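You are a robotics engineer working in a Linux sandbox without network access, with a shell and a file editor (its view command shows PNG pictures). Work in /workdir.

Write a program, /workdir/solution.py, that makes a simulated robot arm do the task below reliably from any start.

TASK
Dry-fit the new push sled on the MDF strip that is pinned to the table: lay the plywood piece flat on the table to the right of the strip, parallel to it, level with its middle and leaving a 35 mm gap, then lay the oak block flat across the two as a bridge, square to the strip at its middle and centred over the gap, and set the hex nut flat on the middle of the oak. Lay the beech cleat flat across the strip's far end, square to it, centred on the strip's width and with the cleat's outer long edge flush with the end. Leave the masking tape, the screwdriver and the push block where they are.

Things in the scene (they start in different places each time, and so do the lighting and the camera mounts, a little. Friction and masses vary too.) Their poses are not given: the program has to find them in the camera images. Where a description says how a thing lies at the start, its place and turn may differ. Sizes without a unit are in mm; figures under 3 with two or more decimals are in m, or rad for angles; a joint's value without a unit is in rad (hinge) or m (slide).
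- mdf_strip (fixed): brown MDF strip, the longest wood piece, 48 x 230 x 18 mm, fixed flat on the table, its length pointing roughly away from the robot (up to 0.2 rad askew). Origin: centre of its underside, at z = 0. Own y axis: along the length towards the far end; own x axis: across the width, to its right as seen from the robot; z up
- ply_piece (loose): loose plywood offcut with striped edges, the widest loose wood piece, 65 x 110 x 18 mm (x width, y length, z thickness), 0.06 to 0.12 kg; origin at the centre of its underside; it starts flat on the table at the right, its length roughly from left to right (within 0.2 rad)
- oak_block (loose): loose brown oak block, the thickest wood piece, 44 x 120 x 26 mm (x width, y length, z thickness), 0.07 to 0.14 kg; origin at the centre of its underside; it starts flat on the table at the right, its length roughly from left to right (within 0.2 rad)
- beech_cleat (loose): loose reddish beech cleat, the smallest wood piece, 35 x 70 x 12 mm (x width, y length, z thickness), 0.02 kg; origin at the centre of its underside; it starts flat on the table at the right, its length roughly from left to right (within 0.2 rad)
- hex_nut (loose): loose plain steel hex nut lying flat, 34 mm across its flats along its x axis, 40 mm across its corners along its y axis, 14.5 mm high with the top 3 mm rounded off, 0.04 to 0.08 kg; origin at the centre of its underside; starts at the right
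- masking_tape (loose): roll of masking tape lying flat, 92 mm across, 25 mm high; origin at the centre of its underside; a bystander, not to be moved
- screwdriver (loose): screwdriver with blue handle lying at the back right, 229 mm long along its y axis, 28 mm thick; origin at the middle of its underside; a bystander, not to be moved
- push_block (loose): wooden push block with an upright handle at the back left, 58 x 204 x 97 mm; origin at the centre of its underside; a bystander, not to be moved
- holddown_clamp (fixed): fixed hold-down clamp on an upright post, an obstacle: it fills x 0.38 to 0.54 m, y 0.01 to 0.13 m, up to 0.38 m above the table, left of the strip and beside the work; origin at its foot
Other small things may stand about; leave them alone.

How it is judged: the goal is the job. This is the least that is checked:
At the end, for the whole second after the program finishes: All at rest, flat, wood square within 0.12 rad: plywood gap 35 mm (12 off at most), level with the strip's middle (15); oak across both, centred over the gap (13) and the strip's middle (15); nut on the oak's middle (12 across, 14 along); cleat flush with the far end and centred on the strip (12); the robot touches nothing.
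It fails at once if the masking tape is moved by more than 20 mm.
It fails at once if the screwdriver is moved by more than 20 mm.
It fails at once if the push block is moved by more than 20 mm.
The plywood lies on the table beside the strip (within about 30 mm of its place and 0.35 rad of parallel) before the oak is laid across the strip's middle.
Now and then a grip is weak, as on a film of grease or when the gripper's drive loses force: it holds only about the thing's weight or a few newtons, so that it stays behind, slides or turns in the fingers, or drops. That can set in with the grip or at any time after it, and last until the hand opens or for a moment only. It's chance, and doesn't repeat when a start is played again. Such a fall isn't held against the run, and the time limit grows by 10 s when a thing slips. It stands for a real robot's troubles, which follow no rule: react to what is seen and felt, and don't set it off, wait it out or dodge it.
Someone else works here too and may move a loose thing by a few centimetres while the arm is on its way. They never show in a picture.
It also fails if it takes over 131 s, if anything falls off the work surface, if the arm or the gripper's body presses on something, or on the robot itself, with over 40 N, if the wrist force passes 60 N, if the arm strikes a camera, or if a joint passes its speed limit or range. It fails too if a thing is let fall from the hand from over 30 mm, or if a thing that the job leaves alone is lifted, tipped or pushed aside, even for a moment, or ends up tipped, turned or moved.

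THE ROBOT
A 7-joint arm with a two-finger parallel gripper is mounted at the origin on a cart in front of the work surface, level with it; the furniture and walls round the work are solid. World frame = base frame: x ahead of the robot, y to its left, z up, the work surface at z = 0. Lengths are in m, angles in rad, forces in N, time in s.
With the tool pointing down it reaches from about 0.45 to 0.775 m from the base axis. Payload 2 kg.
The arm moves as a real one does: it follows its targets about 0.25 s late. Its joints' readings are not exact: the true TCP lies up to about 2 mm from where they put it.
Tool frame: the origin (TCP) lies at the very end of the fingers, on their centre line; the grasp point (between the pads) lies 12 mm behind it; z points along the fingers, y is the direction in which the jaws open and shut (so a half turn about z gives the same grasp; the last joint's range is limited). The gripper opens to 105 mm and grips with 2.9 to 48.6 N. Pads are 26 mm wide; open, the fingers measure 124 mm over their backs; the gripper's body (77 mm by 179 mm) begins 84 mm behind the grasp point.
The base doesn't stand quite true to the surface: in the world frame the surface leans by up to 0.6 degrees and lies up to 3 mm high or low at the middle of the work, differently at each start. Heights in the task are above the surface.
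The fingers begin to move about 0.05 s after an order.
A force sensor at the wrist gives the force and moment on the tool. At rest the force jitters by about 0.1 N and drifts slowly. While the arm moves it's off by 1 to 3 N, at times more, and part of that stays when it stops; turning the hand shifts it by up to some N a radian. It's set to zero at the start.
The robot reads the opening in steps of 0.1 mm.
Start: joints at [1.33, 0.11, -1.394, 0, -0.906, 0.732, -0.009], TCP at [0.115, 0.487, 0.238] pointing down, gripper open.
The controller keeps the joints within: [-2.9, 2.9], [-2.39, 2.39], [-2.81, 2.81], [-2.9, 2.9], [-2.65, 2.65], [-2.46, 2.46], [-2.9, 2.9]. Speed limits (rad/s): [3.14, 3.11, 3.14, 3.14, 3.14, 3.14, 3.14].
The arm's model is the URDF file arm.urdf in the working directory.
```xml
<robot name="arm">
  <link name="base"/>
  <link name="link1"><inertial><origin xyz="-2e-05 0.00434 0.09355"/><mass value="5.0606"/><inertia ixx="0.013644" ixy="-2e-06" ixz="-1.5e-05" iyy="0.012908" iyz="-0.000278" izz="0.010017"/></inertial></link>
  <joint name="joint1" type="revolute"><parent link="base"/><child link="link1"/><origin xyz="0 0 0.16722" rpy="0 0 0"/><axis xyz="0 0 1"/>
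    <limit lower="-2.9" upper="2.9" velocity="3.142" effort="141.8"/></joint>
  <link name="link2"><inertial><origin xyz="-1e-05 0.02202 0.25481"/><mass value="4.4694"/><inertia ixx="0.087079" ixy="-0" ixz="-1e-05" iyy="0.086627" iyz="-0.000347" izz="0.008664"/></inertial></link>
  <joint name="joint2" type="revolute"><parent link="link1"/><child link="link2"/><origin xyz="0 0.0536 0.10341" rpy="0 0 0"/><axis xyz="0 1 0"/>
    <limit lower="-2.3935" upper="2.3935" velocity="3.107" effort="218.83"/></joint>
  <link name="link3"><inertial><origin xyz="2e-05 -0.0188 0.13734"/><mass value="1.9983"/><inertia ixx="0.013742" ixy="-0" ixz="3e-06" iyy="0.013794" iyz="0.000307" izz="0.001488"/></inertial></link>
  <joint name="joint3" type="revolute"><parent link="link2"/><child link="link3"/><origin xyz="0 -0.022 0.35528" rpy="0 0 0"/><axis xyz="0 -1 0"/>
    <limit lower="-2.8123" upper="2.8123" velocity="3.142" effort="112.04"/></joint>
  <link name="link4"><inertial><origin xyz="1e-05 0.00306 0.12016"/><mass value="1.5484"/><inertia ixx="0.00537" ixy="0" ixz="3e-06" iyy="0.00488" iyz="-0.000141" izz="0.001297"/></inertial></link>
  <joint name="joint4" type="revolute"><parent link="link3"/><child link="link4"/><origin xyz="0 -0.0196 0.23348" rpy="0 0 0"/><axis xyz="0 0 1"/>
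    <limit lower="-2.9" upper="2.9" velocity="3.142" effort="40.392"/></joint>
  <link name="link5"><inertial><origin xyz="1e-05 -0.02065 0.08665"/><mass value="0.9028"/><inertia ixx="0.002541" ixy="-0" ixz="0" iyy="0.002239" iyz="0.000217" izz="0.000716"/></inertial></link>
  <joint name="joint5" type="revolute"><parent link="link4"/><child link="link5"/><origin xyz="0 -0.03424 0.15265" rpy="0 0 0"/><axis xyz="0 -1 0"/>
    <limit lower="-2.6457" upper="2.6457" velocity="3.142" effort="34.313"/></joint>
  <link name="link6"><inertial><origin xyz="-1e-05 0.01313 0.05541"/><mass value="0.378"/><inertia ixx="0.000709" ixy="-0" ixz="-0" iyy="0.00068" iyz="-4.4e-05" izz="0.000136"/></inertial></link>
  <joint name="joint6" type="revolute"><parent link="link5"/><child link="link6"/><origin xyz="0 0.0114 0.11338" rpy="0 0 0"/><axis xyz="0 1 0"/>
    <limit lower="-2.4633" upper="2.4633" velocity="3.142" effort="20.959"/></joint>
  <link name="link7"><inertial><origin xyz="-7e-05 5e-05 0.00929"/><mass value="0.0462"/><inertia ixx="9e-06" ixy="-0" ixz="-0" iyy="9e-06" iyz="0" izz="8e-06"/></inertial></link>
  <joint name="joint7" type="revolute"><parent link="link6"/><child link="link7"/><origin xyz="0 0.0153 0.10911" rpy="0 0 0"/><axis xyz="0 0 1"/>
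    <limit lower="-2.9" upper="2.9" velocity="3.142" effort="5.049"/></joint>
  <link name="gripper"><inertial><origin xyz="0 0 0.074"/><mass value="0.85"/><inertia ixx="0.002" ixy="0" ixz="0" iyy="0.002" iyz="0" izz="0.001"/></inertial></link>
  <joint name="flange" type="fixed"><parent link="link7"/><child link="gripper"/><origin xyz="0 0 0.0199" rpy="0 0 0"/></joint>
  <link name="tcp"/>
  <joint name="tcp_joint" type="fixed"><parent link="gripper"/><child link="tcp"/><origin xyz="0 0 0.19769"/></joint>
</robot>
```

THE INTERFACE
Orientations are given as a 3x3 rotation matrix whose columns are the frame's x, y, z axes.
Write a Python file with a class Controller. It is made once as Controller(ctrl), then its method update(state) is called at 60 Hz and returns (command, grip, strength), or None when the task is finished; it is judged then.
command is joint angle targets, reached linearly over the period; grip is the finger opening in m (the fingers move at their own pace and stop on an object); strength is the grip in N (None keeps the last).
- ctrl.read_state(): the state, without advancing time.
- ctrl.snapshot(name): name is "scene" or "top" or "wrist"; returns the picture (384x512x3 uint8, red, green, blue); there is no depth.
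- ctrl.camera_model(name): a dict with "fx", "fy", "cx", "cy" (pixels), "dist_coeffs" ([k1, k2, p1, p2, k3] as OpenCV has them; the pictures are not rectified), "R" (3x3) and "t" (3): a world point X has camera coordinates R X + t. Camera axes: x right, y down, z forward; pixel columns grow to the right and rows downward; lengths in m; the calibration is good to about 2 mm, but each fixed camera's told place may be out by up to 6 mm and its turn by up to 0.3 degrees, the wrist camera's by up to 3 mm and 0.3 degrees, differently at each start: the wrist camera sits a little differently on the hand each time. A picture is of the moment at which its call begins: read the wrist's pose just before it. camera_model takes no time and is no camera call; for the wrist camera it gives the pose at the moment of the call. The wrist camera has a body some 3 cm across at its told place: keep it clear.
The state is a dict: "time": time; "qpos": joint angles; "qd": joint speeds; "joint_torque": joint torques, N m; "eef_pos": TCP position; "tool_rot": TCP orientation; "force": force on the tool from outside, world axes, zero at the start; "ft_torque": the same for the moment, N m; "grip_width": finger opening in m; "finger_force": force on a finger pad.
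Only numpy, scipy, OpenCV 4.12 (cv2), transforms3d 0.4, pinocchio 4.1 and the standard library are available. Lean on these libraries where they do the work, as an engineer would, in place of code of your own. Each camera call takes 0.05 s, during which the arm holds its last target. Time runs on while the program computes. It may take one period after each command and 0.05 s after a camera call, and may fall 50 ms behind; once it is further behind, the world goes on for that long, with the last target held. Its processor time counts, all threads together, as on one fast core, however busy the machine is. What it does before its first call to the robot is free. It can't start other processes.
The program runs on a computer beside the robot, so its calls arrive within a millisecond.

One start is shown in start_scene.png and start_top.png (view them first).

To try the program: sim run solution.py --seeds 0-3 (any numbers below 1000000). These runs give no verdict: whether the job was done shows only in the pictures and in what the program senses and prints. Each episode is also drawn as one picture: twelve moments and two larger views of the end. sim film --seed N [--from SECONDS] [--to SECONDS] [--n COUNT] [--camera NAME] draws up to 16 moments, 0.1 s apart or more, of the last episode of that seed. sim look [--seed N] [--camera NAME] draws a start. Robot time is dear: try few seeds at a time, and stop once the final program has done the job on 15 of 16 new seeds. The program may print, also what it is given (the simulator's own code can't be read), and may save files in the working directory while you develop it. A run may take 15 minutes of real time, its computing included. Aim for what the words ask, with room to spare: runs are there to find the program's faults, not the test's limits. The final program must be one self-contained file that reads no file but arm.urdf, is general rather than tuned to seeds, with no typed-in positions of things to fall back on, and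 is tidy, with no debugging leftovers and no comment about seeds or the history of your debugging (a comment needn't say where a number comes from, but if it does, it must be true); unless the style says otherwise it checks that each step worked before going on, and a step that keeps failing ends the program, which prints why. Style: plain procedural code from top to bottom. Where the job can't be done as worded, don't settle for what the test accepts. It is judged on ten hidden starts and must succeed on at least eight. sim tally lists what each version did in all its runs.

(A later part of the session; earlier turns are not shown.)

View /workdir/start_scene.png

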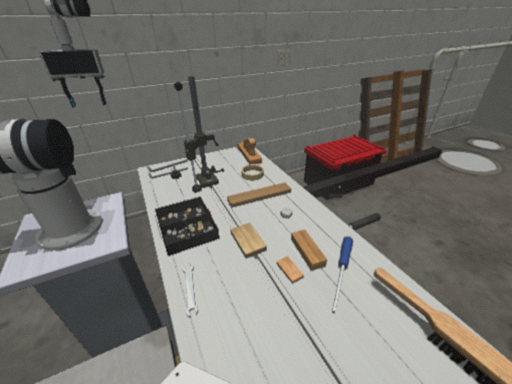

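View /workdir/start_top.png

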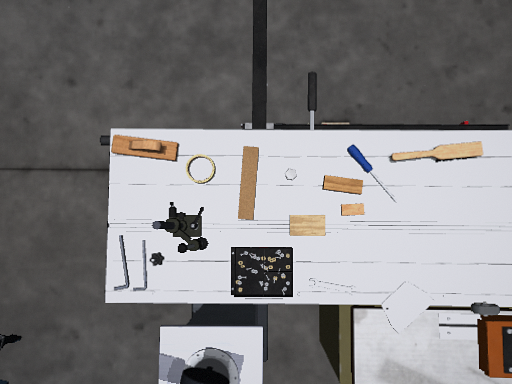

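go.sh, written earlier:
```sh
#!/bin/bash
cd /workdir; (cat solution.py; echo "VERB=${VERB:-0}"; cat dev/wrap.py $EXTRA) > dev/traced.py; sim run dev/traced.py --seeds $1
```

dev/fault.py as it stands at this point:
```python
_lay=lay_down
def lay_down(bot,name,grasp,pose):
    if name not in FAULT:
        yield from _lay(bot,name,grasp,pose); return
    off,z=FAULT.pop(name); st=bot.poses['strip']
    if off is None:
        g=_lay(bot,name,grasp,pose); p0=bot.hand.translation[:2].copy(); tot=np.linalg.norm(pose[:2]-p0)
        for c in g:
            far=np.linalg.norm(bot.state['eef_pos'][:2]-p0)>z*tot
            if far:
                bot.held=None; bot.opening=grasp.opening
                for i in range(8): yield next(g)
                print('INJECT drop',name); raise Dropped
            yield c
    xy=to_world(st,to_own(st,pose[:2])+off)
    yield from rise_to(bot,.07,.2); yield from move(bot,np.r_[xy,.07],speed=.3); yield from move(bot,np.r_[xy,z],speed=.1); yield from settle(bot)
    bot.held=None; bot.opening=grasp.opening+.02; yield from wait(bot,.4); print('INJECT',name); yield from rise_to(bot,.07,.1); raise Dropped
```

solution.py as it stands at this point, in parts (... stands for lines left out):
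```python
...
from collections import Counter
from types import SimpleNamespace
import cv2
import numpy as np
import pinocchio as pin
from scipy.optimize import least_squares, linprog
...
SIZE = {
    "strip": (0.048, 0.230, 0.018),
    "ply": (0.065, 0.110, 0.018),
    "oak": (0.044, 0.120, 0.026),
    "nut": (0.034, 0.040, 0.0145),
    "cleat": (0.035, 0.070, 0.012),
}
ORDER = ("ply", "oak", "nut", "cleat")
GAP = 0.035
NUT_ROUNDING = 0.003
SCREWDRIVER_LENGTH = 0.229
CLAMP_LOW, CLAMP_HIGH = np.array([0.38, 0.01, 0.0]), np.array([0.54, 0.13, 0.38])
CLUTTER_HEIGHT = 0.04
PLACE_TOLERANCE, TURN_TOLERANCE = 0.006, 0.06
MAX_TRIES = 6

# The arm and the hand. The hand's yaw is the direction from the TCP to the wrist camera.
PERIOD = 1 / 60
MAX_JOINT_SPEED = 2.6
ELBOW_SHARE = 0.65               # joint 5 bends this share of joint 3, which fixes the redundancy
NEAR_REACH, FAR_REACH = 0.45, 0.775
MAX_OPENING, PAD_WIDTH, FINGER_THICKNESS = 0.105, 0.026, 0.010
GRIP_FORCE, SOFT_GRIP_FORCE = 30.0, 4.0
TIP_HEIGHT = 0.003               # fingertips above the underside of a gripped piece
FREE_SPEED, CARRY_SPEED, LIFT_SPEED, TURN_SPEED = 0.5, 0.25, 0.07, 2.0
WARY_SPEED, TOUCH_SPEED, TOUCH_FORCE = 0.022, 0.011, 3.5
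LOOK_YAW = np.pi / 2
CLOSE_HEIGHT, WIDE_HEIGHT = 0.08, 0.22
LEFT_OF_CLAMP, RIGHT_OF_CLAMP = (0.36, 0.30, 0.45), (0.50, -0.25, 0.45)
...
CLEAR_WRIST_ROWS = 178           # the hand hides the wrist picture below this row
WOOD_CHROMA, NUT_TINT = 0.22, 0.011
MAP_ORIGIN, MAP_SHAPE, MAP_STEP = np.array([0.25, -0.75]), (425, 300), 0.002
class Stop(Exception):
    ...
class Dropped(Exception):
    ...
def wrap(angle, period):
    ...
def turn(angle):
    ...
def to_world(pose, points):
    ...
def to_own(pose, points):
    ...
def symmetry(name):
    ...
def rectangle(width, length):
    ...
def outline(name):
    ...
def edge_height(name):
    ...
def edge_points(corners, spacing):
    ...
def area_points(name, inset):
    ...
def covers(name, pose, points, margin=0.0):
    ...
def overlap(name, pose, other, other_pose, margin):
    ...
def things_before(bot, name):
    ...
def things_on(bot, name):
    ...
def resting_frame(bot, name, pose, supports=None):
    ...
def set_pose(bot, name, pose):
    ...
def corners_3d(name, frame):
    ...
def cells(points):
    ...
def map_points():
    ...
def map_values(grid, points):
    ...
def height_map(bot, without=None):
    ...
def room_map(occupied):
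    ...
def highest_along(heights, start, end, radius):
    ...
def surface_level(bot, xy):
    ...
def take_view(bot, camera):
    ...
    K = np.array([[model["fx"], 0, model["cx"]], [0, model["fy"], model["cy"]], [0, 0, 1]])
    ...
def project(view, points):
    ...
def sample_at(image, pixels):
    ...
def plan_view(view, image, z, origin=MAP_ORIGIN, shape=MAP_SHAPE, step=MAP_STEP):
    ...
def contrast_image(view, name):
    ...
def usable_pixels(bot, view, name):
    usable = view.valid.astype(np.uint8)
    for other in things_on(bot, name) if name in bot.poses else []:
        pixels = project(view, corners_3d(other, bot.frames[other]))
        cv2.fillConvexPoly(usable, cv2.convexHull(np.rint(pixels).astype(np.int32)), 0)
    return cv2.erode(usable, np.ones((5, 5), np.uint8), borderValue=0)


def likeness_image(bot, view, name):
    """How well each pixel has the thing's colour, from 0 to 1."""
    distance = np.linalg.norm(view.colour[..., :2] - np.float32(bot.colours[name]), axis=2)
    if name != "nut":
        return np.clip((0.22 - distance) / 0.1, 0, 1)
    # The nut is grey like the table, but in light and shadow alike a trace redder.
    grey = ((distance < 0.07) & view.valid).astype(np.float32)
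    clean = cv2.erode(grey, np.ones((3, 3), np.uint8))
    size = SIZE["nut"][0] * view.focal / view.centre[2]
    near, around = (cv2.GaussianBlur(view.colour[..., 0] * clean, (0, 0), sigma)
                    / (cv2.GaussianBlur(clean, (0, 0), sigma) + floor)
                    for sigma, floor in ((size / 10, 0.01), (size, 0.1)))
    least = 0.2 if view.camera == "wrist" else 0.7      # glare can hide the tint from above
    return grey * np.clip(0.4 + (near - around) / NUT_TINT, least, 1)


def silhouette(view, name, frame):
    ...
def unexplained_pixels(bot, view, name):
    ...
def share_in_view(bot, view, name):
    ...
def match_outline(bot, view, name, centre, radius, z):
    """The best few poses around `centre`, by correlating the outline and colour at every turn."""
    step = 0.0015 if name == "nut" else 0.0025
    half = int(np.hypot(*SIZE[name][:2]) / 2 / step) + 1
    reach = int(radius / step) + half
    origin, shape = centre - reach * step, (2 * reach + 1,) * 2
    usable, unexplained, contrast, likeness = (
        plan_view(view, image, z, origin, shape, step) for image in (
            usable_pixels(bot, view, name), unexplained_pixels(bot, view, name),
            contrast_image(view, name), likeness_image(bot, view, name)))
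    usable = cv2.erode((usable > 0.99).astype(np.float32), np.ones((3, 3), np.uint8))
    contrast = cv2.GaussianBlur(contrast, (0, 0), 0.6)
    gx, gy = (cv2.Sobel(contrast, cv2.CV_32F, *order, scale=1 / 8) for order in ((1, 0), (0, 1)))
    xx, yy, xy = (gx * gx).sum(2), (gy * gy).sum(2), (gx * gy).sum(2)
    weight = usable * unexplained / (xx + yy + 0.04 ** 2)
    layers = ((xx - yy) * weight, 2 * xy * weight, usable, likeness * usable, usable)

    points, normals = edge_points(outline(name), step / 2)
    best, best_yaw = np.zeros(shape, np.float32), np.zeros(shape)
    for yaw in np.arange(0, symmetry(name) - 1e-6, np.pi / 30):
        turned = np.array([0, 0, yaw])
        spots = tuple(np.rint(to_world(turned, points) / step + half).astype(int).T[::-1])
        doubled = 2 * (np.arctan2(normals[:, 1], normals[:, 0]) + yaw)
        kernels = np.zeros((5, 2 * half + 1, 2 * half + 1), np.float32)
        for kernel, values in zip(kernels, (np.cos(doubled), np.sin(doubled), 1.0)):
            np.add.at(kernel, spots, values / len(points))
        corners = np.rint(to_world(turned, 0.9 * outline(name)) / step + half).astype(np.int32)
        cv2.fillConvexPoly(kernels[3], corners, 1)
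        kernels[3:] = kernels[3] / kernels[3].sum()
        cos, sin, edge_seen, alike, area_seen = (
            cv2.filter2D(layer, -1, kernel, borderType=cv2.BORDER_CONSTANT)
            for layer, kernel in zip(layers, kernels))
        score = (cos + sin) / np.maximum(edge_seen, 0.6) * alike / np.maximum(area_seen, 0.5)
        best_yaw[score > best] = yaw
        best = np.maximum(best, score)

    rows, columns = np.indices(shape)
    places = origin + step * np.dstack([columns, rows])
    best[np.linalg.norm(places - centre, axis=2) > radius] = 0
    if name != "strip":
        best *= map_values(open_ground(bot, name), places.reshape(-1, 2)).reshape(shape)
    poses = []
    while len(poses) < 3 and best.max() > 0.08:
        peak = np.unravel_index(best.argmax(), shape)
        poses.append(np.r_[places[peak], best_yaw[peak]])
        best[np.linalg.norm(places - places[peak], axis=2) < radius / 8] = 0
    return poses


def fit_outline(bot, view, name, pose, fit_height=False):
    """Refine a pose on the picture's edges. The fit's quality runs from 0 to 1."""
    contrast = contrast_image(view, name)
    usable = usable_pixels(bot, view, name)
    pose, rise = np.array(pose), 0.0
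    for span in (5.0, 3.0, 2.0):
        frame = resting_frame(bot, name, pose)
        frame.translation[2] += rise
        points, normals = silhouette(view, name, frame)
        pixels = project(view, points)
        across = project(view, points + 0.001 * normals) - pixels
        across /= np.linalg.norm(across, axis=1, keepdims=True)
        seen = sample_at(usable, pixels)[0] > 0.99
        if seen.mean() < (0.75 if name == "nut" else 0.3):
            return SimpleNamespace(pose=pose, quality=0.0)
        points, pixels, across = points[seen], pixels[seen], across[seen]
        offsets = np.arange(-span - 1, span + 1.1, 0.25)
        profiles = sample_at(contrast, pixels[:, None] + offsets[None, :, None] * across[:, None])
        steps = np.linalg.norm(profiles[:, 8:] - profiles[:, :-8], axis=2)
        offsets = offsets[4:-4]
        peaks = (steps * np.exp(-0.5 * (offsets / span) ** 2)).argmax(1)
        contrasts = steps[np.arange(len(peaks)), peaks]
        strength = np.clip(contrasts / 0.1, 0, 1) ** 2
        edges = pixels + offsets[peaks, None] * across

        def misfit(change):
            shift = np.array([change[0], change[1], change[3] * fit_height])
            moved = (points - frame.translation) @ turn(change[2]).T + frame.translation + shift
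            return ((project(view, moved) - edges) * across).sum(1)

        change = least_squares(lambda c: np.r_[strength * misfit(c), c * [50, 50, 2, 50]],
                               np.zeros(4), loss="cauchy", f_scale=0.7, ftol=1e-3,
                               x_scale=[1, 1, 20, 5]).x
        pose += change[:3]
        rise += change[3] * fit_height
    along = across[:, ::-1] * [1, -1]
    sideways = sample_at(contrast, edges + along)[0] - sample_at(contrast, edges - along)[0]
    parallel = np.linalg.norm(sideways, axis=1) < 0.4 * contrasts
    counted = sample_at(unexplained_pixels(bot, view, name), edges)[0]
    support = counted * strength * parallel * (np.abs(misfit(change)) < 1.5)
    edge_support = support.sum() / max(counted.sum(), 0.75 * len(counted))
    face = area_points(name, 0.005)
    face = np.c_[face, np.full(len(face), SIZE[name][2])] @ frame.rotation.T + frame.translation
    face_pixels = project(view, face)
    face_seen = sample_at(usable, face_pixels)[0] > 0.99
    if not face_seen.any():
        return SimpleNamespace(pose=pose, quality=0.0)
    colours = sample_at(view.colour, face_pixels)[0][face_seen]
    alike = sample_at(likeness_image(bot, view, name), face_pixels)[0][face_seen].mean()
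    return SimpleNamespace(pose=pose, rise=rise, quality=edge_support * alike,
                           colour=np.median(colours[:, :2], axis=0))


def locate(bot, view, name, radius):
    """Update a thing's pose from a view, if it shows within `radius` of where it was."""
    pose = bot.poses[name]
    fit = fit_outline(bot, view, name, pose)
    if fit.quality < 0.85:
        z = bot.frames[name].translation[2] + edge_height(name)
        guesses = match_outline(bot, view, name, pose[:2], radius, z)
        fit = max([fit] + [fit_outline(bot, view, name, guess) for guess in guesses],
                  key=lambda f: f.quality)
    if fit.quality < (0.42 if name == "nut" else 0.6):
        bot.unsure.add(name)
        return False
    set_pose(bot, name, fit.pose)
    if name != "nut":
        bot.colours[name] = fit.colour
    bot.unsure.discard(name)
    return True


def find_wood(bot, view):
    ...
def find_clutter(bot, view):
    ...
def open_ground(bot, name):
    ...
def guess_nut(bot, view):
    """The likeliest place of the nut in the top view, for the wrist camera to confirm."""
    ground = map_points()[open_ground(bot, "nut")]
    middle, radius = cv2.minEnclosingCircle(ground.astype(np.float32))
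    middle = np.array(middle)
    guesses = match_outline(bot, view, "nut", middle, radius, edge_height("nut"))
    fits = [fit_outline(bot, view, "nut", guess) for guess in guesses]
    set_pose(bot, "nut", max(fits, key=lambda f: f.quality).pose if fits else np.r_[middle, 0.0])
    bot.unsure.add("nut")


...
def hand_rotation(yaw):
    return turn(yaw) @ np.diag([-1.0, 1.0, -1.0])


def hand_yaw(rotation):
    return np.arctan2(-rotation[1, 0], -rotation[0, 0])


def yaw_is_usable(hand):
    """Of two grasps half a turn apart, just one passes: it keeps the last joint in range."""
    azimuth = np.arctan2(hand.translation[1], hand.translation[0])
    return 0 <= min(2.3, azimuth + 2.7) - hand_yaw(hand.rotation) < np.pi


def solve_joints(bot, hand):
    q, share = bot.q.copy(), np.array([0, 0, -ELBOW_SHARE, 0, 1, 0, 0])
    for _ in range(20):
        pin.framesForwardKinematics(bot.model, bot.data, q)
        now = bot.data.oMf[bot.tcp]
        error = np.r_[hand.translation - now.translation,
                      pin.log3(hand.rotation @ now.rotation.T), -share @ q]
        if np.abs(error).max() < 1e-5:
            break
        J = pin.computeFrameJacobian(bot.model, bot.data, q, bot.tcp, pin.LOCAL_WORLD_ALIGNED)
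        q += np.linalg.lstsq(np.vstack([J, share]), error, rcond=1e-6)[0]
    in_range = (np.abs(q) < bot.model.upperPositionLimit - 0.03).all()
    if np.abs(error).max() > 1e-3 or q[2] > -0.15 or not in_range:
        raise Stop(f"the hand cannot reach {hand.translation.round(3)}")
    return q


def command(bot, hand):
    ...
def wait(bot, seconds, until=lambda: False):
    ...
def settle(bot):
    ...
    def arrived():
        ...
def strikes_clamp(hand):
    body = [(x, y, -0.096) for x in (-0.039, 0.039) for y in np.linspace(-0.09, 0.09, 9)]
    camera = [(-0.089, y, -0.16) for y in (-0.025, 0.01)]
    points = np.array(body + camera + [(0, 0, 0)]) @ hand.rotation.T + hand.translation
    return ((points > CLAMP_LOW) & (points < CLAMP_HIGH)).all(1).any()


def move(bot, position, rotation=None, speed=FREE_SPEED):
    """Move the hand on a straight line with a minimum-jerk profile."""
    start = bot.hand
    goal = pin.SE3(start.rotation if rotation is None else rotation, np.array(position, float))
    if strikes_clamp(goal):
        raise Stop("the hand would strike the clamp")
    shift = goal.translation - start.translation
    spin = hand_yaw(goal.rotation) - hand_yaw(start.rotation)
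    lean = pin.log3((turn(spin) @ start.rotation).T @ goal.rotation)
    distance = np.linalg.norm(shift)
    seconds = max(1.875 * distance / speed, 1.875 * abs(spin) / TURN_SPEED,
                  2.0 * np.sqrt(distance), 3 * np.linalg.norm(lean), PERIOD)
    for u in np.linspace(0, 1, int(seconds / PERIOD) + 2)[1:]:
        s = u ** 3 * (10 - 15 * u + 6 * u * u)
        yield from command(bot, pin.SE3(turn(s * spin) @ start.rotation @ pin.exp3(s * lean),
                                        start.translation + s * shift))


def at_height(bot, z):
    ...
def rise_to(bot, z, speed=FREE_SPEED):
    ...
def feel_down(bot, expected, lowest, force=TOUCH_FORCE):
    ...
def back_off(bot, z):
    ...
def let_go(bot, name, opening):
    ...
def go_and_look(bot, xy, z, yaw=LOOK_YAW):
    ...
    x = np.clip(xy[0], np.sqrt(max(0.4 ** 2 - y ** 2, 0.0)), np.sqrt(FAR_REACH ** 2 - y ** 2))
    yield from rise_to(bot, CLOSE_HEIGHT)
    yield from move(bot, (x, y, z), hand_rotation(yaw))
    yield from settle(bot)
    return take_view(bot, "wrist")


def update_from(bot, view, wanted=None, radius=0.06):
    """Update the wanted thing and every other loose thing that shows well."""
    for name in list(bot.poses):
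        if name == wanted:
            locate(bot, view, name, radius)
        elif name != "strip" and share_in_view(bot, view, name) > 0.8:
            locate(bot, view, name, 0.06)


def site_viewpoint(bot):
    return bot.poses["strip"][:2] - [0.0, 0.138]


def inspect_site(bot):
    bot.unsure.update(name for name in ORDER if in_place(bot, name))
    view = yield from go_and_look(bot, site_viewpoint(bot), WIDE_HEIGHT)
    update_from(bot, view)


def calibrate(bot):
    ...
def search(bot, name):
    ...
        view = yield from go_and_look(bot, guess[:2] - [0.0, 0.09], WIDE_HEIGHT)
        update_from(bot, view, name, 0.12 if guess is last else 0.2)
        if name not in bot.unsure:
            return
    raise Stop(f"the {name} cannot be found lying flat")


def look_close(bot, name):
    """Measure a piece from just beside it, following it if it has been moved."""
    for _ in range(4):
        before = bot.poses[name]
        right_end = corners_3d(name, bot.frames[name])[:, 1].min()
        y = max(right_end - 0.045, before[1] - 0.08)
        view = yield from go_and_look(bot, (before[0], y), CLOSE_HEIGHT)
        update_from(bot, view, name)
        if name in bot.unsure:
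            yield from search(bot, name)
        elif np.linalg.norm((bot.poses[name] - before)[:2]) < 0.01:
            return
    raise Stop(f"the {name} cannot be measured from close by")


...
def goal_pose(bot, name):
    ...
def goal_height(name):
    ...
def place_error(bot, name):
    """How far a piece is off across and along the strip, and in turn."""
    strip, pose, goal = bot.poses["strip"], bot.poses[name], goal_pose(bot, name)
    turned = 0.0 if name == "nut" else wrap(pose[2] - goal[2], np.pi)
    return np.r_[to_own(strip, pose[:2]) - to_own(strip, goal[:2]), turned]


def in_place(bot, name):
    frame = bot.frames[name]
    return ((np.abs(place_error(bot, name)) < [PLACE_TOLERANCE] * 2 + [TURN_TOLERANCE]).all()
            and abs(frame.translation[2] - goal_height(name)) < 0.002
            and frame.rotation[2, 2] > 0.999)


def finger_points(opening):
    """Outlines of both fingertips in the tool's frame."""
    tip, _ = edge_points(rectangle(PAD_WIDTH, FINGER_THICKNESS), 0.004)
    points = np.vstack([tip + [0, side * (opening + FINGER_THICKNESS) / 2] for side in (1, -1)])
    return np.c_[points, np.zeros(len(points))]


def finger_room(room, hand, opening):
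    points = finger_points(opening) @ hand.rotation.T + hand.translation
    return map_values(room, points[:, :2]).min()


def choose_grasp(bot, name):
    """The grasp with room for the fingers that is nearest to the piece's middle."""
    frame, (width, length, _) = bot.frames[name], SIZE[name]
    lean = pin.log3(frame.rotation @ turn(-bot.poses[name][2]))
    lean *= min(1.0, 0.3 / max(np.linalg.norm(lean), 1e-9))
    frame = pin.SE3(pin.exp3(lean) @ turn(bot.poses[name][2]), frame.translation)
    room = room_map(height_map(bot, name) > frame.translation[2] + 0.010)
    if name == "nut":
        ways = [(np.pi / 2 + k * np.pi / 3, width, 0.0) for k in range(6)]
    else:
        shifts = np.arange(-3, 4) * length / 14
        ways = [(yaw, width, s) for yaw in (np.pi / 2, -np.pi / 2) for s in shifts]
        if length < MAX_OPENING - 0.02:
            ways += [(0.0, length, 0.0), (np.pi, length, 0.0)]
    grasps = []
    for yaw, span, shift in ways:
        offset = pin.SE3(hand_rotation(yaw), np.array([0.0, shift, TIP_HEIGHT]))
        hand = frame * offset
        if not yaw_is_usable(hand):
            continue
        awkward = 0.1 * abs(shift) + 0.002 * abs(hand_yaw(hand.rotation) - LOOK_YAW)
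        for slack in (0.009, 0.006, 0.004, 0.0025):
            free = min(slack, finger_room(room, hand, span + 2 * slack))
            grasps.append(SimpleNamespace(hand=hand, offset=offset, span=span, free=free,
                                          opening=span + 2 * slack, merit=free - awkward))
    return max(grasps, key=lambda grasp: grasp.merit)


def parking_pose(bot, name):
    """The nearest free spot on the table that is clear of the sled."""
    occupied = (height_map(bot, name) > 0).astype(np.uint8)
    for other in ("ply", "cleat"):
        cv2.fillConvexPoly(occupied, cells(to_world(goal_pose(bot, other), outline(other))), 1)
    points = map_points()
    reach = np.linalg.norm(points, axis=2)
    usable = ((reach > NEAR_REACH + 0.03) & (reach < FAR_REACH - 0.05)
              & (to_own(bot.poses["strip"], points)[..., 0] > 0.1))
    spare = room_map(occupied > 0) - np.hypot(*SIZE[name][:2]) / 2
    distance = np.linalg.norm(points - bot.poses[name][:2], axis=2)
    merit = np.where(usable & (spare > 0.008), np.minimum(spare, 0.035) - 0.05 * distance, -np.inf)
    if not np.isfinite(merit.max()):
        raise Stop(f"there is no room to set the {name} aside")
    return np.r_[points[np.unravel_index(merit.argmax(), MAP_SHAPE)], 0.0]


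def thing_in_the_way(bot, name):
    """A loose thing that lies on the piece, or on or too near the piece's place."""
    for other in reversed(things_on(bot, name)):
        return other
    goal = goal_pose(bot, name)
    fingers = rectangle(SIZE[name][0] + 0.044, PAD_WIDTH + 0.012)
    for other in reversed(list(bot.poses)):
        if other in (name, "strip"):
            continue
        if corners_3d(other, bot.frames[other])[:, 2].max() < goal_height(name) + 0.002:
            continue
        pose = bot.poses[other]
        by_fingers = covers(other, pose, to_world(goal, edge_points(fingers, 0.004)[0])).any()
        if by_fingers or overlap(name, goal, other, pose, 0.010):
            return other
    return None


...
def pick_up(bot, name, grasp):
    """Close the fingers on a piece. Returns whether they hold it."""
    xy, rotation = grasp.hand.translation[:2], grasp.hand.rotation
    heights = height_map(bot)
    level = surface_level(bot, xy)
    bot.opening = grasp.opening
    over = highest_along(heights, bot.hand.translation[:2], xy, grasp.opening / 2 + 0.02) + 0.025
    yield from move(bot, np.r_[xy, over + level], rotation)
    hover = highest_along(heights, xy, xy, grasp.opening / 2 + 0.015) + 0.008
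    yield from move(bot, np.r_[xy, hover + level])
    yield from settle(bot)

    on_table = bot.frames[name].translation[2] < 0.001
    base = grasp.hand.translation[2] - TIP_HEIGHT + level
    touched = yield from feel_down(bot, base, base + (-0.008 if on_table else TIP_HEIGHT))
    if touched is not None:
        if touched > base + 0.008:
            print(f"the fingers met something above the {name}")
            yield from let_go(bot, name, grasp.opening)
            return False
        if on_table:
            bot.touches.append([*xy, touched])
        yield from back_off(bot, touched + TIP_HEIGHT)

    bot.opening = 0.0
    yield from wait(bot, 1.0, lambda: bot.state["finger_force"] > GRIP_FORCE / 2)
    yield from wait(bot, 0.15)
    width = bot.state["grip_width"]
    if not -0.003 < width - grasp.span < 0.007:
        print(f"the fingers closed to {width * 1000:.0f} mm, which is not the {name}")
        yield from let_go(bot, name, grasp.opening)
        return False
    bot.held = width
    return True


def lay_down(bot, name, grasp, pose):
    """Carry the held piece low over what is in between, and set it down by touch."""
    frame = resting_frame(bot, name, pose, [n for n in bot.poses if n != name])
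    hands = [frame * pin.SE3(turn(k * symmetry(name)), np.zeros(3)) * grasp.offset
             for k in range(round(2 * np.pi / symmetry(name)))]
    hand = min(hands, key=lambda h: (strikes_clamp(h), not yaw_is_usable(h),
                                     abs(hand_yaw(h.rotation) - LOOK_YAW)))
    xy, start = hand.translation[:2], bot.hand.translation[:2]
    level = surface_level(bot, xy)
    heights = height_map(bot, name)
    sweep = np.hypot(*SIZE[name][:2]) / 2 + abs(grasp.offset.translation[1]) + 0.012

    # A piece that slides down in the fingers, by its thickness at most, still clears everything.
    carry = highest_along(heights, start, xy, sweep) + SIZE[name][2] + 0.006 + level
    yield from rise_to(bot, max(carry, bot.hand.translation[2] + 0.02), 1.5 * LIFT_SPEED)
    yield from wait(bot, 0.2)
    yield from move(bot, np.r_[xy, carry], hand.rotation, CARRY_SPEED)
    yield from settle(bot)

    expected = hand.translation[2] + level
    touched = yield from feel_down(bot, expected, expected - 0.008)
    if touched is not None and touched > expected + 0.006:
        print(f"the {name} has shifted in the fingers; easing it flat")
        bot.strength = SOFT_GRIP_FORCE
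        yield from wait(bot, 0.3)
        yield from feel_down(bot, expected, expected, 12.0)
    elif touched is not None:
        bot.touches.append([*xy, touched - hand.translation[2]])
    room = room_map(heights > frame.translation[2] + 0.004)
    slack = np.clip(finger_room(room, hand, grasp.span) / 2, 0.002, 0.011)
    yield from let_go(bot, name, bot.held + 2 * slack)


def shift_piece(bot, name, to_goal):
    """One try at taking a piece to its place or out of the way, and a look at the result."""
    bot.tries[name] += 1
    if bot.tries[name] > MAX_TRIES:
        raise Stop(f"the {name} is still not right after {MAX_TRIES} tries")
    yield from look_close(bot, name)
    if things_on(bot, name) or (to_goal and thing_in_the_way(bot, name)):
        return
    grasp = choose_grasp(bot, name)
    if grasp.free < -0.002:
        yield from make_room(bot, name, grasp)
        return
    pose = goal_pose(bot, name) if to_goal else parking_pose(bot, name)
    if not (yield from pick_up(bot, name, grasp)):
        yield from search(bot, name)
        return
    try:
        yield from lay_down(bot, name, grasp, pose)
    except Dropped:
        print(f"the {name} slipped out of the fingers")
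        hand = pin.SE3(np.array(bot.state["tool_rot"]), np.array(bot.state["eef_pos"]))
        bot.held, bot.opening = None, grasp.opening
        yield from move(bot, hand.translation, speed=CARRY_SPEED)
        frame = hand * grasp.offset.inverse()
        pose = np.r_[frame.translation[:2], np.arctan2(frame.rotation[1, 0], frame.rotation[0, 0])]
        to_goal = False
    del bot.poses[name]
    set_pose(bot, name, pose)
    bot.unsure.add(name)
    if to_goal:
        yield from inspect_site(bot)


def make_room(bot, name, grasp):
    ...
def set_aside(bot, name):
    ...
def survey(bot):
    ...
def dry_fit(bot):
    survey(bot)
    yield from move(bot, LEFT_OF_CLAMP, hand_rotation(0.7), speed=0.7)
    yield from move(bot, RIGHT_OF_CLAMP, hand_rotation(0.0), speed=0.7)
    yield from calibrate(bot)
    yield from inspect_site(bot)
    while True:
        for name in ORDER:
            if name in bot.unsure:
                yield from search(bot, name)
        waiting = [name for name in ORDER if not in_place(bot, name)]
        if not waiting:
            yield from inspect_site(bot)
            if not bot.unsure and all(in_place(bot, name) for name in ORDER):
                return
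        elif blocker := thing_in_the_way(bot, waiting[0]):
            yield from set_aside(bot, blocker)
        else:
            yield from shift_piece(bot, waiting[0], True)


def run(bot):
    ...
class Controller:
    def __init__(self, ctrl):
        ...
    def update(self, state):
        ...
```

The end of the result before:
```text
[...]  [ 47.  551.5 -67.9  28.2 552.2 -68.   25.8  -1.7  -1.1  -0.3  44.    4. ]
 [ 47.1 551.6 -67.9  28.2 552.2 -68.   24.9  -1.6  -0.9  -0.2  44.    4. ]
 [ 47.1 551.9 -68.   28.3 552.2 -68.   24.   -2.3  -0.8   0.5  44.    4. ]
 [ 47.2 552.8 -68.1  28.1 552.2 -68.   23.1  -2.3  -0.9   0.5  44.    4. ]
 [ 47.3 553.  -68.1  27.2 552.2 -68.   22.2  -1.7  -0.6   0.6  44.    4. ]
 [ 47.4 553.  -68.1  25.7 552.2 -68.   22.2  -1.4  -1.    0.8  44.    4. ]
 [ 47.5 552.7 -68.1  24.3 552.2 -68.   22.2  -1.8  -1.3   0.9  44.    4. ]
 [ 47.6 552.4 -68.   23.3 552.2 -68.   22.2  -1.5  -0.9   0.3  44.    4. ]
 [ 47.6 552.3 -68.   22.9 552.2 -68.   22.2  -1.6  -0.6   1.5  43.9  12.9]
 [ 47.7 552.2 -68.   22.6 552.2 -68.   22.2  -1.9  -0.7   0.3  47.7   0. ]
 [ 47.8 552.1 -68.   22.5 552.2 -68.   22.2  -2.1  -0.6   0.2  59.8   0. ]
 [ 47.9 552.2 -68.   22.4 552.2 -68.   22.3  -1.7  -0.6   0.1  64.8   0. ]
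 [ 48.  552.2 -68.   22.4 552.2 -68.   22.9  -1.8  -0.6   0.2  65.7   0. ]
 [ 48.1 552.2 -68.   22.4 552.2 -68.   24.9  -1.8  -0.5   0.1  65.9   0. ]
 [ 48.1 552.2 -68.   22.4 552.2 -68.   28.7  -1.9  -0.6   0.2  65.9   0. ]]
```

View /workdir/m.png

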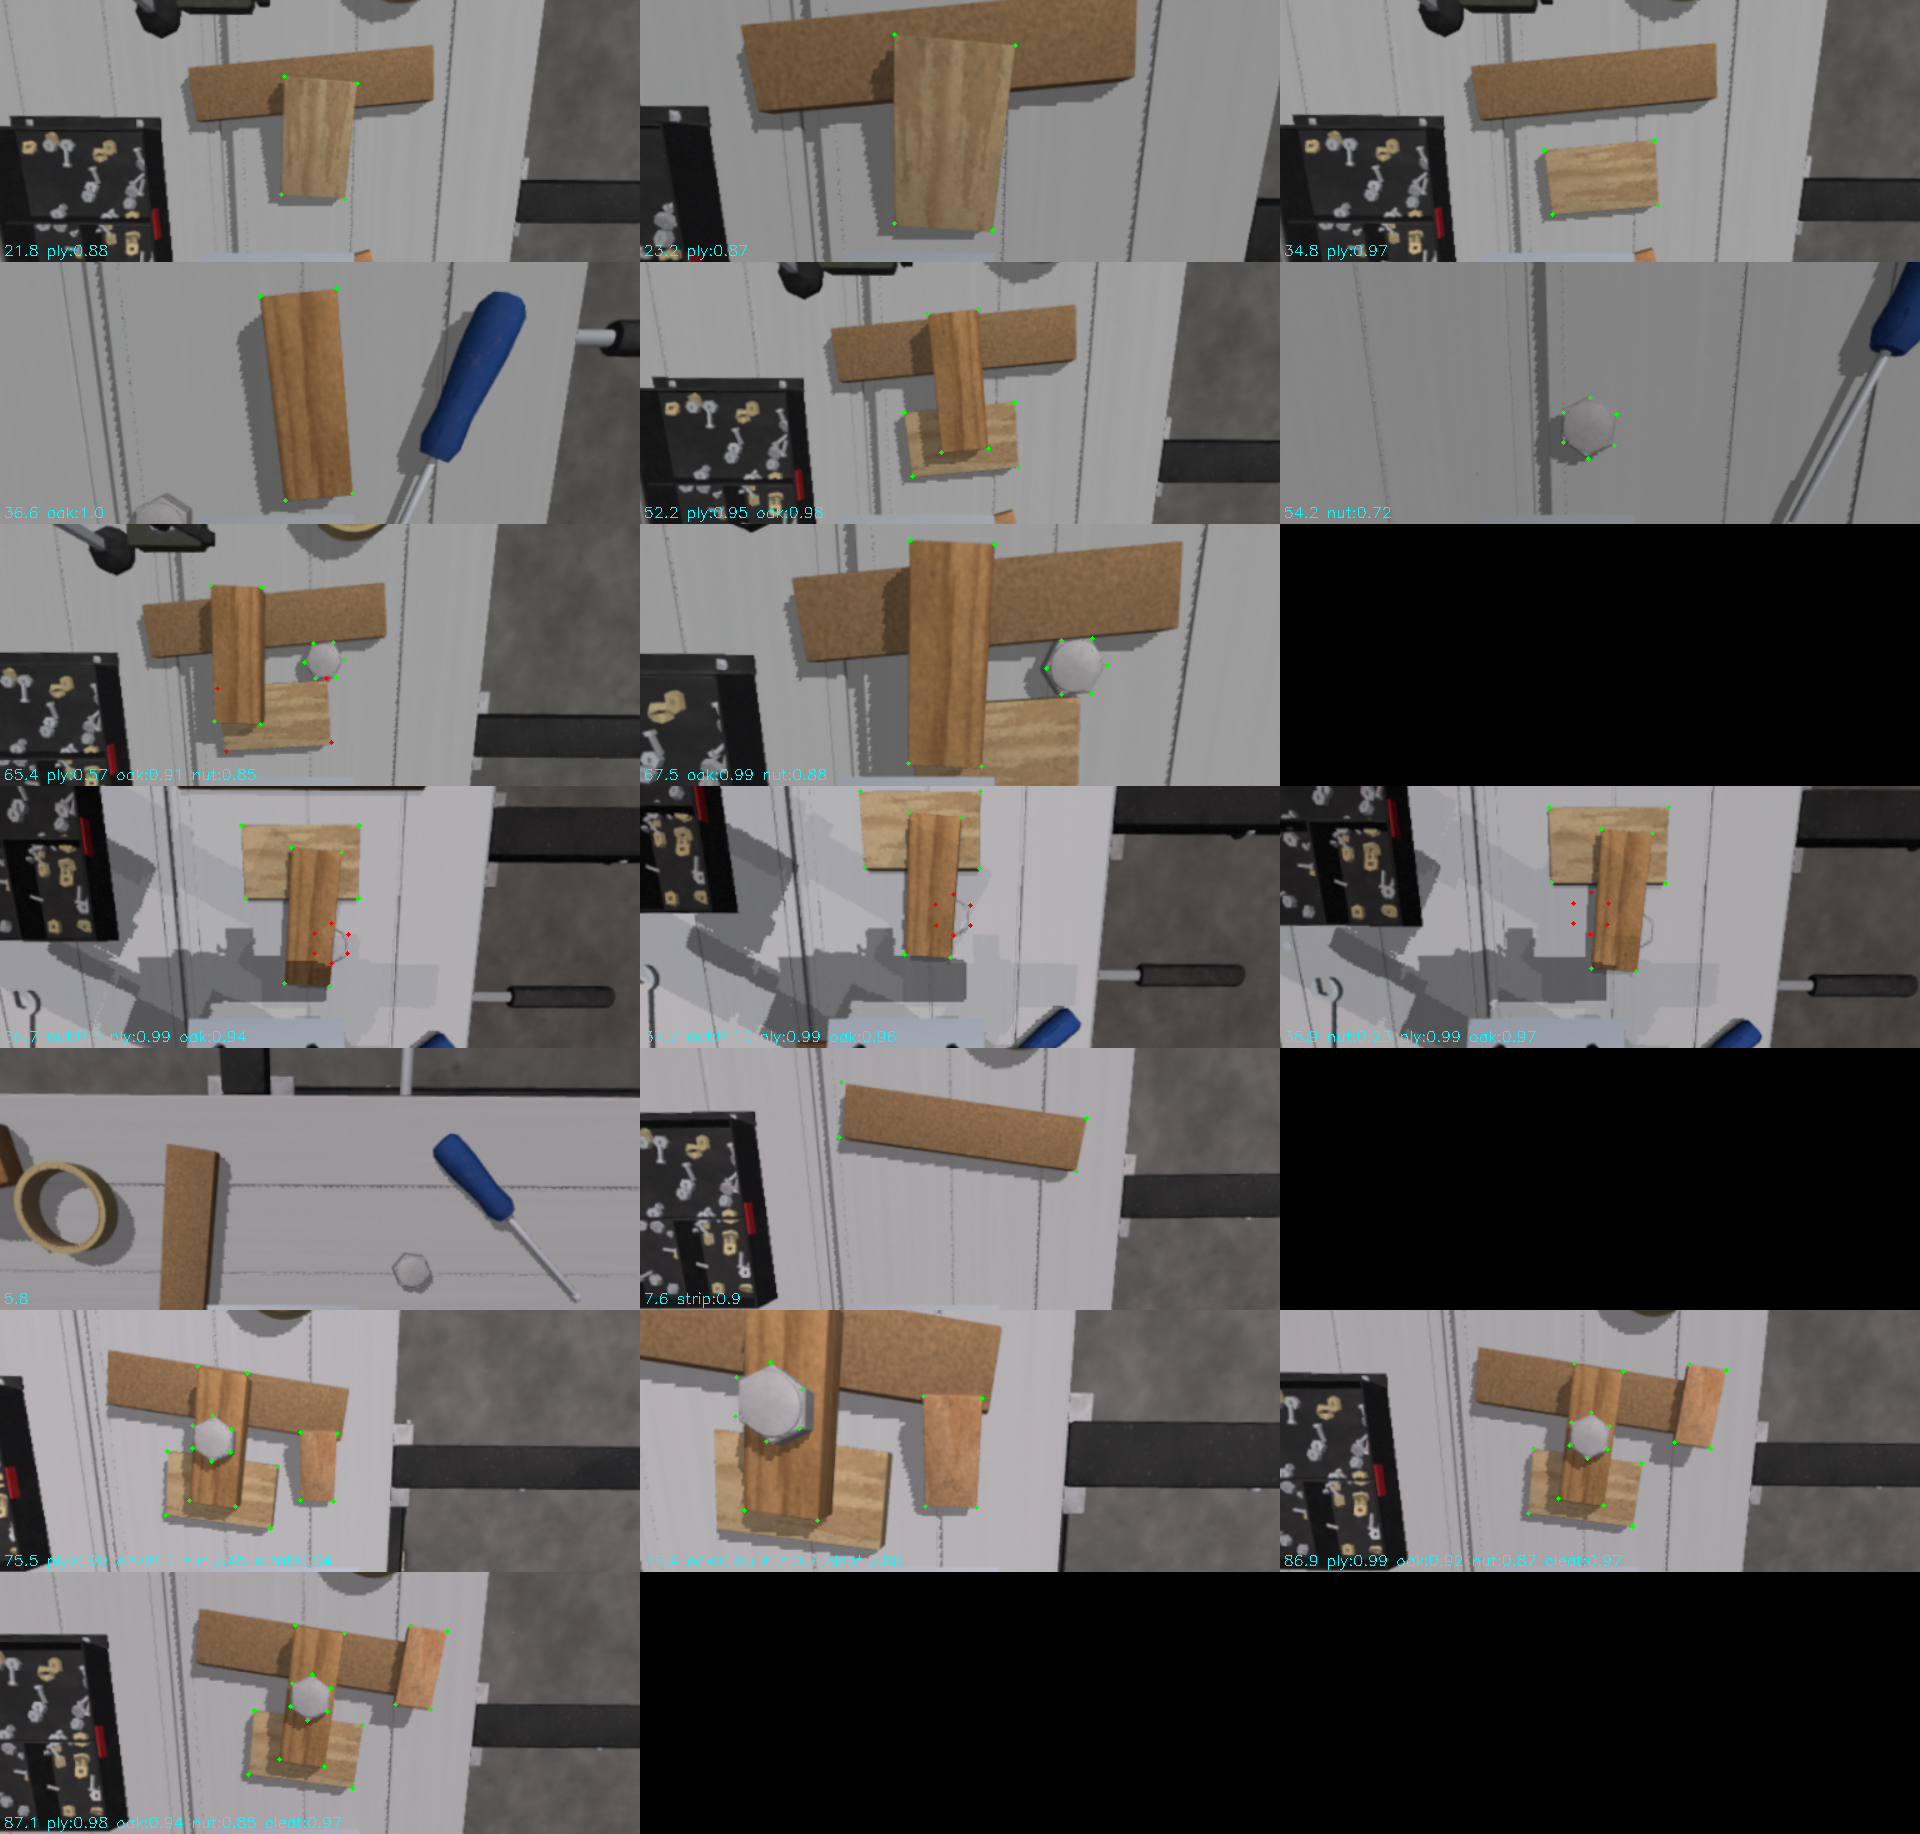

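```bash
cd /workdir; python3 - <<'E'
s=open('solution.py').read()
def rep(a,b):
    global s
    assert s.count(a)==1,a
    s=s.replace(a,b)
def between(a,b,new):
    global s
    i=s.index(a); j=s.index(b,i); s=s[:i]+new+s[j:]
# nut on wood
rep("def likeness_image(bot, view, name):","def likeness_image(bot, view, name, z):")
rep('''has the thing's colour, from 0 to 1."""''','''has the colour of the thing, whose underside is at z, from 0 to 1."""''')
rep("""    # The nut is grey like the table, but in light and shadow alike a trace redder.
    grey = ((distance < 0.07) & view.valid).astype(np.float32)
""","""    grey = ((distance < 0.07) & view.valid).astype(np.float32)
    if z > SIZE["cleat"][2]:
        return grey
    # The nut is grey like the table, but in light and shadow alike a trace redder.
""")
rep("contrast_image(view, name), likeness_image(bot, view, name)))","contrast_image(view, name), likeness_image(bot, view, name, z)))")
rep("plan_view(view, image, z, origin, shape, step) for image in (","plan_view(view, image, z + edge_height(name), origin, shape, step) for image in (")
rep("""        z = bot.frames[name].translation[2] + edge_height(name)
        guesses = match_outline(bot, view, name, pose[:2], radius, z)""","""        guesses = match_outline(bot, view, name, pose[:2], radius, bot.frames[name].translation[2])""")
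rep('middle, radius, edge_height("nut"))','middle, radius, 0.0)')
rep("    alike = sample_at(likeness_image(bot, view, name), face_pixels)[0][face_seen].mean()\n","    likeness = likeness_image(bot, view, name, frame.translation[2])\n    alike = sample_at(likeness, face_pixels)[0][face_seen].mean()\n")
# yaw cost
between("def yaw_is_usable","def solve_joints","")
rep("def move(bot,",'''def awkwardness(hand):
    """How far the hand is turned from its usual yaw; infinite if the pose cannot be used."""
    yaw, azimuth = hand_yaw(hand.rotation), np.arctan2(hand.translation[1], hand.translation[0])
    if abs(yaw - azimuth) > MAX_WRIST_TURN or strikes_clamp(hand):
        return np.inf
    return abs(yaw - LOOK_YAW)


def move(bot,''')
rep("MAX_JOINT_SPEED = 2.6","MAX_JOINT_SPEED, MAX_WRIST_TURN = 2.6, 2.75")
between("def choose_grasp","def parking_pose",'''def releasing_hand(name, frame, offset):
    """Of the hand poses that lay a piece at `frame`, the least awkward."""
    turns = np.arange(0, 2 * np.pi - 1e-6, symmetry(name))
    return min((frame * pin.SE3(turn(a), np.zeros(3)) * offset for a in turns), key=awkwardness)


def choose_grasp(bot, name, destination):
    """A grasp with room for the fingers, near the piece's middle, that can be let go again."""
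    width, length, _ = SIZE[name]
    upright = turn(bot.poses[name][2])
    lean = pin.log3(bot.frames[name].rotation @ upright.T)
    lean *= min(1.0, MAX_LEAN / max(np.linalg.norm(lean), 1e-9))
    frame = pin.SE3(pin.exp3(lean) @ upright, bot.frames[name].translation)
    room = room_map(height_map(bot, name) > frame.translation[2] + 0.010)

    turns = np.arange(0, 2 * np.pi - 1e-6, symmetry(name))
    shifts = [0.0] if name == "nut" else np.arange(-3, 4) * length / 14
    ways = [(a + np.pi / 2, width, shift, 0.1 * abs(shift)) for a in turns for shift in shifts]
    if length < MAX_OPENING - 0.02:
        ways += [(a, length, 0.0, 0.006) for a in turns]
    grasps = []
    for yaw, span, shift, cost in ways:
        offset = pin.SE3(hand_rotation(yaw), np.array([0.0, shift, TIP_HEIGHT]))
        hand = frame * offset
        cost += 0.002 * awkwardness(hand)
        if np.isinf(cost + awkwardness(releasing_hand(name, destination, offset))):
            continue
        for slack in (0.009, 0.006, 0.004, 0.0025):
            free = min(slack, finger_room(room, hand, span + 2 * slack))
            grasps.append(SimpleNamespace(hand=hand, offset=offset, span=span, free=free,
                                          opening=span + 2 * slack, merit=free - cost))
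    if not grasps:
        raise Stop(f"the {name} cannot be handled without striking the clamp")
    return max(grasps, key=lambda grasp: grasp.merit)


''')
rep("NEAR_REACH, FAR_REACH = 0.45, 0.775\n","NEAR_REACH, FAR_REACH = 0.45, 0.775\nMAX_LEAN = 0.3                   # of the hand, to grip a piece that leans on another\n")
between("def lay_down","    xy, start = hand",'''def lay_down(bot, name, grasp, frame):
    """Carry the held piece low over what is in between, and set it down by touch."""
    hand = releasing_hand(name, frame, grasp.offset)
''')
rep("if not -0.003 < width - grasp.span < 0.007:","if not 0.85 * grasp.span < width < grasp.span + 0.007:")
rep("""    grasp = choose_grasp(bot, name)
""","""    pose = goal_pose(bot, name) if to_goal else parking_pose(bot, name)
    destination = resting_frame(bot, name, pose, [other for other in bot.poses if other != name])
    grasp = choose_grasp(bot, name, destination)
""")
rep("""    pose = goal_pose(bot, name) if to_goal else parking_pose(bot, name)
    if not (yield""","""    if not (yield""")
rep("lay_down(bot, name, grasp, pose)\n","lay_down(bot, name, grasp, destination)\n")
# hidden things, second pass
between("def update_from","def site_viewpoint",'''def update_from(bot, view, wanted=None, radius=0.06):
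    """Update the wanted thing and every other loose thing that shows well."""
    names = [name for name in bot.poses
             if name == wanted or (name != "strip" and share_in_view(bot, view, name) > 0.8)]
    missed = [name for name in names
              if not locate(bot, view, name, radius if name == wanted else 0.06)]
    for name in missed:
        if things_on(bot, name):        # by now it is known just what covers it
            locate(bot, view, name, 0.06)


''')
rep("def look_close",'''def find_missing(bot):
    """Search for the things that were not seen, unless they lie hidden under another."""
    for name in reversed(list(bot.poses)):
        if name in bot.unsure and not things_on(bot, name):
            yield from search(bot, name)


def look_close''')
between("def in_place","def finger_points",'''def in_place(bot, name):
    """A piece that already carries another is given a little more leeway."""
    frame = bot.frames[name]
    tolerance = TOLERANCE * (1.5 if things_on(bot, name) else 1.0)
    return (name not in bot.unsure and (np.abs(place_error(bot, name)) < tolerance).all()
            and abs(frame.translation[2] - goal_height(name)) < 0.002
            and frame.rotation[2, 2] > 0.999)


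''')
rep("PLACE_TOLERANCE, TURN_TOLERANCE = 0.006, 0.06","TOLERANCE = np.array([0.005, 0.005, 0.05])      # across the strip, along it, and in turn")
rep("    bot.unsure.update(name for name in ORDER if in_place(bot, name))\n","    bot.unsure.update([name for name in ORDER if in_place(bot, name)])\n")
between("    while True:\n        for name in ORDER","        elif blocker",'''    while True:
        yield from find_missing(bot)
        waiting = [name for name in ORDER if not in_place(bot, name)]
        if not waiting:
            yield from inspect_site(bot)
            yield from find_missing(bot)
            if all(in_place(bot, name) for name in ORDER):
                return
''')
rep("""    for other in reversed(things_on(bot, name)):
        return other
""","""    if on_top := things_on(bot, name):
        return on_top[-1]
""")
open('solution.py','w').write(s)
s=open('dev/fault.py').read()
s=s.replace("def lay_down(bot,name,grasp,pose):","def lay_down(bot,name,grasp,fr):\n    pose=fr.translation").replace("_lay(bot,name,grasp,pose)","_lay(bot,name,grasp,fr)")
open('dev/fault.py','w').write(s)
E
echo "FAULT={'nut':(np.array([.0,.058]),.046)}" > dev/fc.py
EXTRA="dev/fault.py dev/fa.py" dev/go.sh 24; EXTRA="dev/fault.py dev/fc.py" dev/go.sh 45
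```

```text
seed 24: ran (89.19 s, 4.53 s of it while the program computed)
  peaks (forces smoothed over 0.04 s; joint_speed as a share of its limit): {'wrist_N': 14.18, 'joint_speed': 0.69}; upsets: ['ply_piece was moved 35 mm at 5.0 s']
  printed:
    7.4 strip ok=True q=[0.98] p=[ 0.5826 -0.0831 -1.5719] d=[ 2.7 -6. ] z=0.000 cpu=0.02
    cal [ 0.0022 -0.0029 -0.0037] [ 0.0055 -0.0076  0.    ] [ 0.5854 -0.0847 -1.5729]
    9.4 nut ok=True q=[0.66, 0.64, 0.15, 0.13] p=[ 0.613  -0.2535 -0.0553] d=[-2.4  0.6] z=0.000 cpu=0.24
    11.1 ply ok=True q=[0.01, 1.0, 0.71, 1.0] p=[ 0.485  -0.3152  3.0366] d=[-32.  -15.1] z=0.000 cpu=0.20
    11.1 nut ok=True q=[0.49, 0.46, 0.43, 0.0] p=[ 0.6148 -0.2523  0.0014] d=[1.8 1.2] z=0.000 cpu=0.22
    12.4 nut ok=False q=[0.0, 0.0, 0.0, 0.0] p=[ 0.6148 -0.2523  0.0014] d=[0. 0.] z=0.000 cpu=0.10
    12.4-16.4 pick ply True free=0.0090 w=0.0648
    27.6-31.7 pick oak True free=0.0090 w=0.0439
    INJECT oak
    the oak slipped out of the fingers
    38.2 nut ok=False q=[0.0, 0.3, 0.0, 0.0] p=[ 0.6116 -0.2501  0.0176] d=[0. 0.] z=0.000 cpu=0.12
    38.2 nut ok=False q=[0.0, 0.3, 0.0, 0.0] p=[ 0.6116 -0.2501  0.0176] d=[0. 0.] z=0.000 cpu=0.12
    39.8 nut ok=False q=[0.0, 0.16, 0.0, 0.1] p=[ 0.6116 -0.2501  0.0176] d=[0. 0.] z=0.000 cpu=0.18
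    39.8 nut ok=False q=[0.0, 0.16, 0.0, 0.1] p=[ 0.6116 -0.2501  0.0176] d=[0. 0.] z=0.000 cpu=0.17
    43.5 feel exp=0.0174 got=None
    39.8-43.8 pick oak True free=0.0090 w=0.0439
    53.3 nut ok=True q=[0.71, 0.78, 0.71, 0.36] p=[ 0.6131 -0.2536 -0.0154] d=[ 2.3 -3. ] z=0.000 cpu=0.26
    53.3-57.2 pick nut True free=0.0090 w=0.0338
    the nut slipped out of the fingers
    61.6-65.5 pick nut True free=0.0090 w=0.0339
    73.7-77.3 pick cleat True free=0.0090 w=0.0347
    ply is in place: off by -0.4 mm across the strip, -0.7 mm along it, +0.004 rad
    oak is in place: off by +0.1 mm across the strip, +0.9 mm along it, +0.004 rad
    nut is in place: off by -1.2 mm across the strip, +1.0 mm along it, +0.000 rad
    cleat is in place: off by +0.8 mm across the strip, +2.2 mm along it, -0.003 rad
    rec 5854_847
seed 24 drawn, picture: /workdir/pics/film_17_24.png
1 run
seed 45: ran (126.17 s, 4.25 s of it while the program computed)
  peaks (forces smoothed over 0.04 s; joint_speed as a share of its limit): {'wrist_N': 14.39, 'joint_speed': 0.71}
  printed:
    7.5 strip ok=True q=[0.99] p=[ 0.5494 -0.0291 -1.4831] d=[-5.9  3.2] z=0.000 cpu=0.01
    cal [-0.002   0.0008 -0.0027] [-0.0068  0.0058  0.    ] [ 0.5485 -0.0266 -1.4834]
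    10.2 nut ok=True q=[0.71, 0.68, 0.27, 0.13] p=[ 0.4946 -0.4585  0.8651] d=[-1.7 -0.3] z=0.000 cpu=0.24
    12.0-15.5 pick ply True free=0.0090 w=0.0648
    25.6-29.9 pick oak True free=0.0090 w=0.0439
    42.6 nut ok=True q=[0.66, 0.64, 0.28, 0.7] p=[ 0.4931 -0.4571 -0.0644] d=[-1.5  1.3] z=0.000 cpu=0.24
    42.6-46.5 pick nut True free=0.0090 w=0.0338
    INJECT nut
    the nut slipped out of the fingers
    53.5 nut ok=True q=[0.17, 0.76, 0.42, 0.0] p=[ 0.6196 -0.0672  0.1648] d=[14.8 -7.5] z=0.000 cpu=0.20
    55.2 nut ok=True q=[0.77, 0.77, 0.23, 0.19] p=[ 0.6183 -0.0675  0.2129] d=[-1.3 -0.3] z=0.000 cpu=0.25
    the oak is in the way
    59.8 feel exp=0.0201 got=None
    56.5-60.2 pick oak True free=0.0090 w=0.0439
    69.4-73.5 pick oak True free=0.0090 w=0.0439
    84.0 nut ok=True q=[0.74, 0.77, 0.7, 0.23] p=[ 0.6209 -0.0674  0.1946] d=[0.4 0.1] z=0.000 cpu=0.19
    the oak is in the way
    87.1 nut ok=True q=[0.62, 0.78, 0.54, 0.3] p=[ 0.6204 -0.0676  0.1978] d=[ 2.1 -0.1] z=0.000 cpu=0.21
    90.4 feel exp=0.0201 got=None
    87.1-90.7 pick oak True free=0.0090 w=0.0439
    100.0-104.1 pick oak True free=0.0090 w=0.0439
    the oak slipped out of the fingers
    108.2-112.3 pick oak True free=0.0090 w=0.0439
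    the oak is in the way
    stopped: the oak is still not right after 6 tries
    rec 5485_266
seed 45 drawn, picture: /workdir/pics/film_18_45.png
1 run
```

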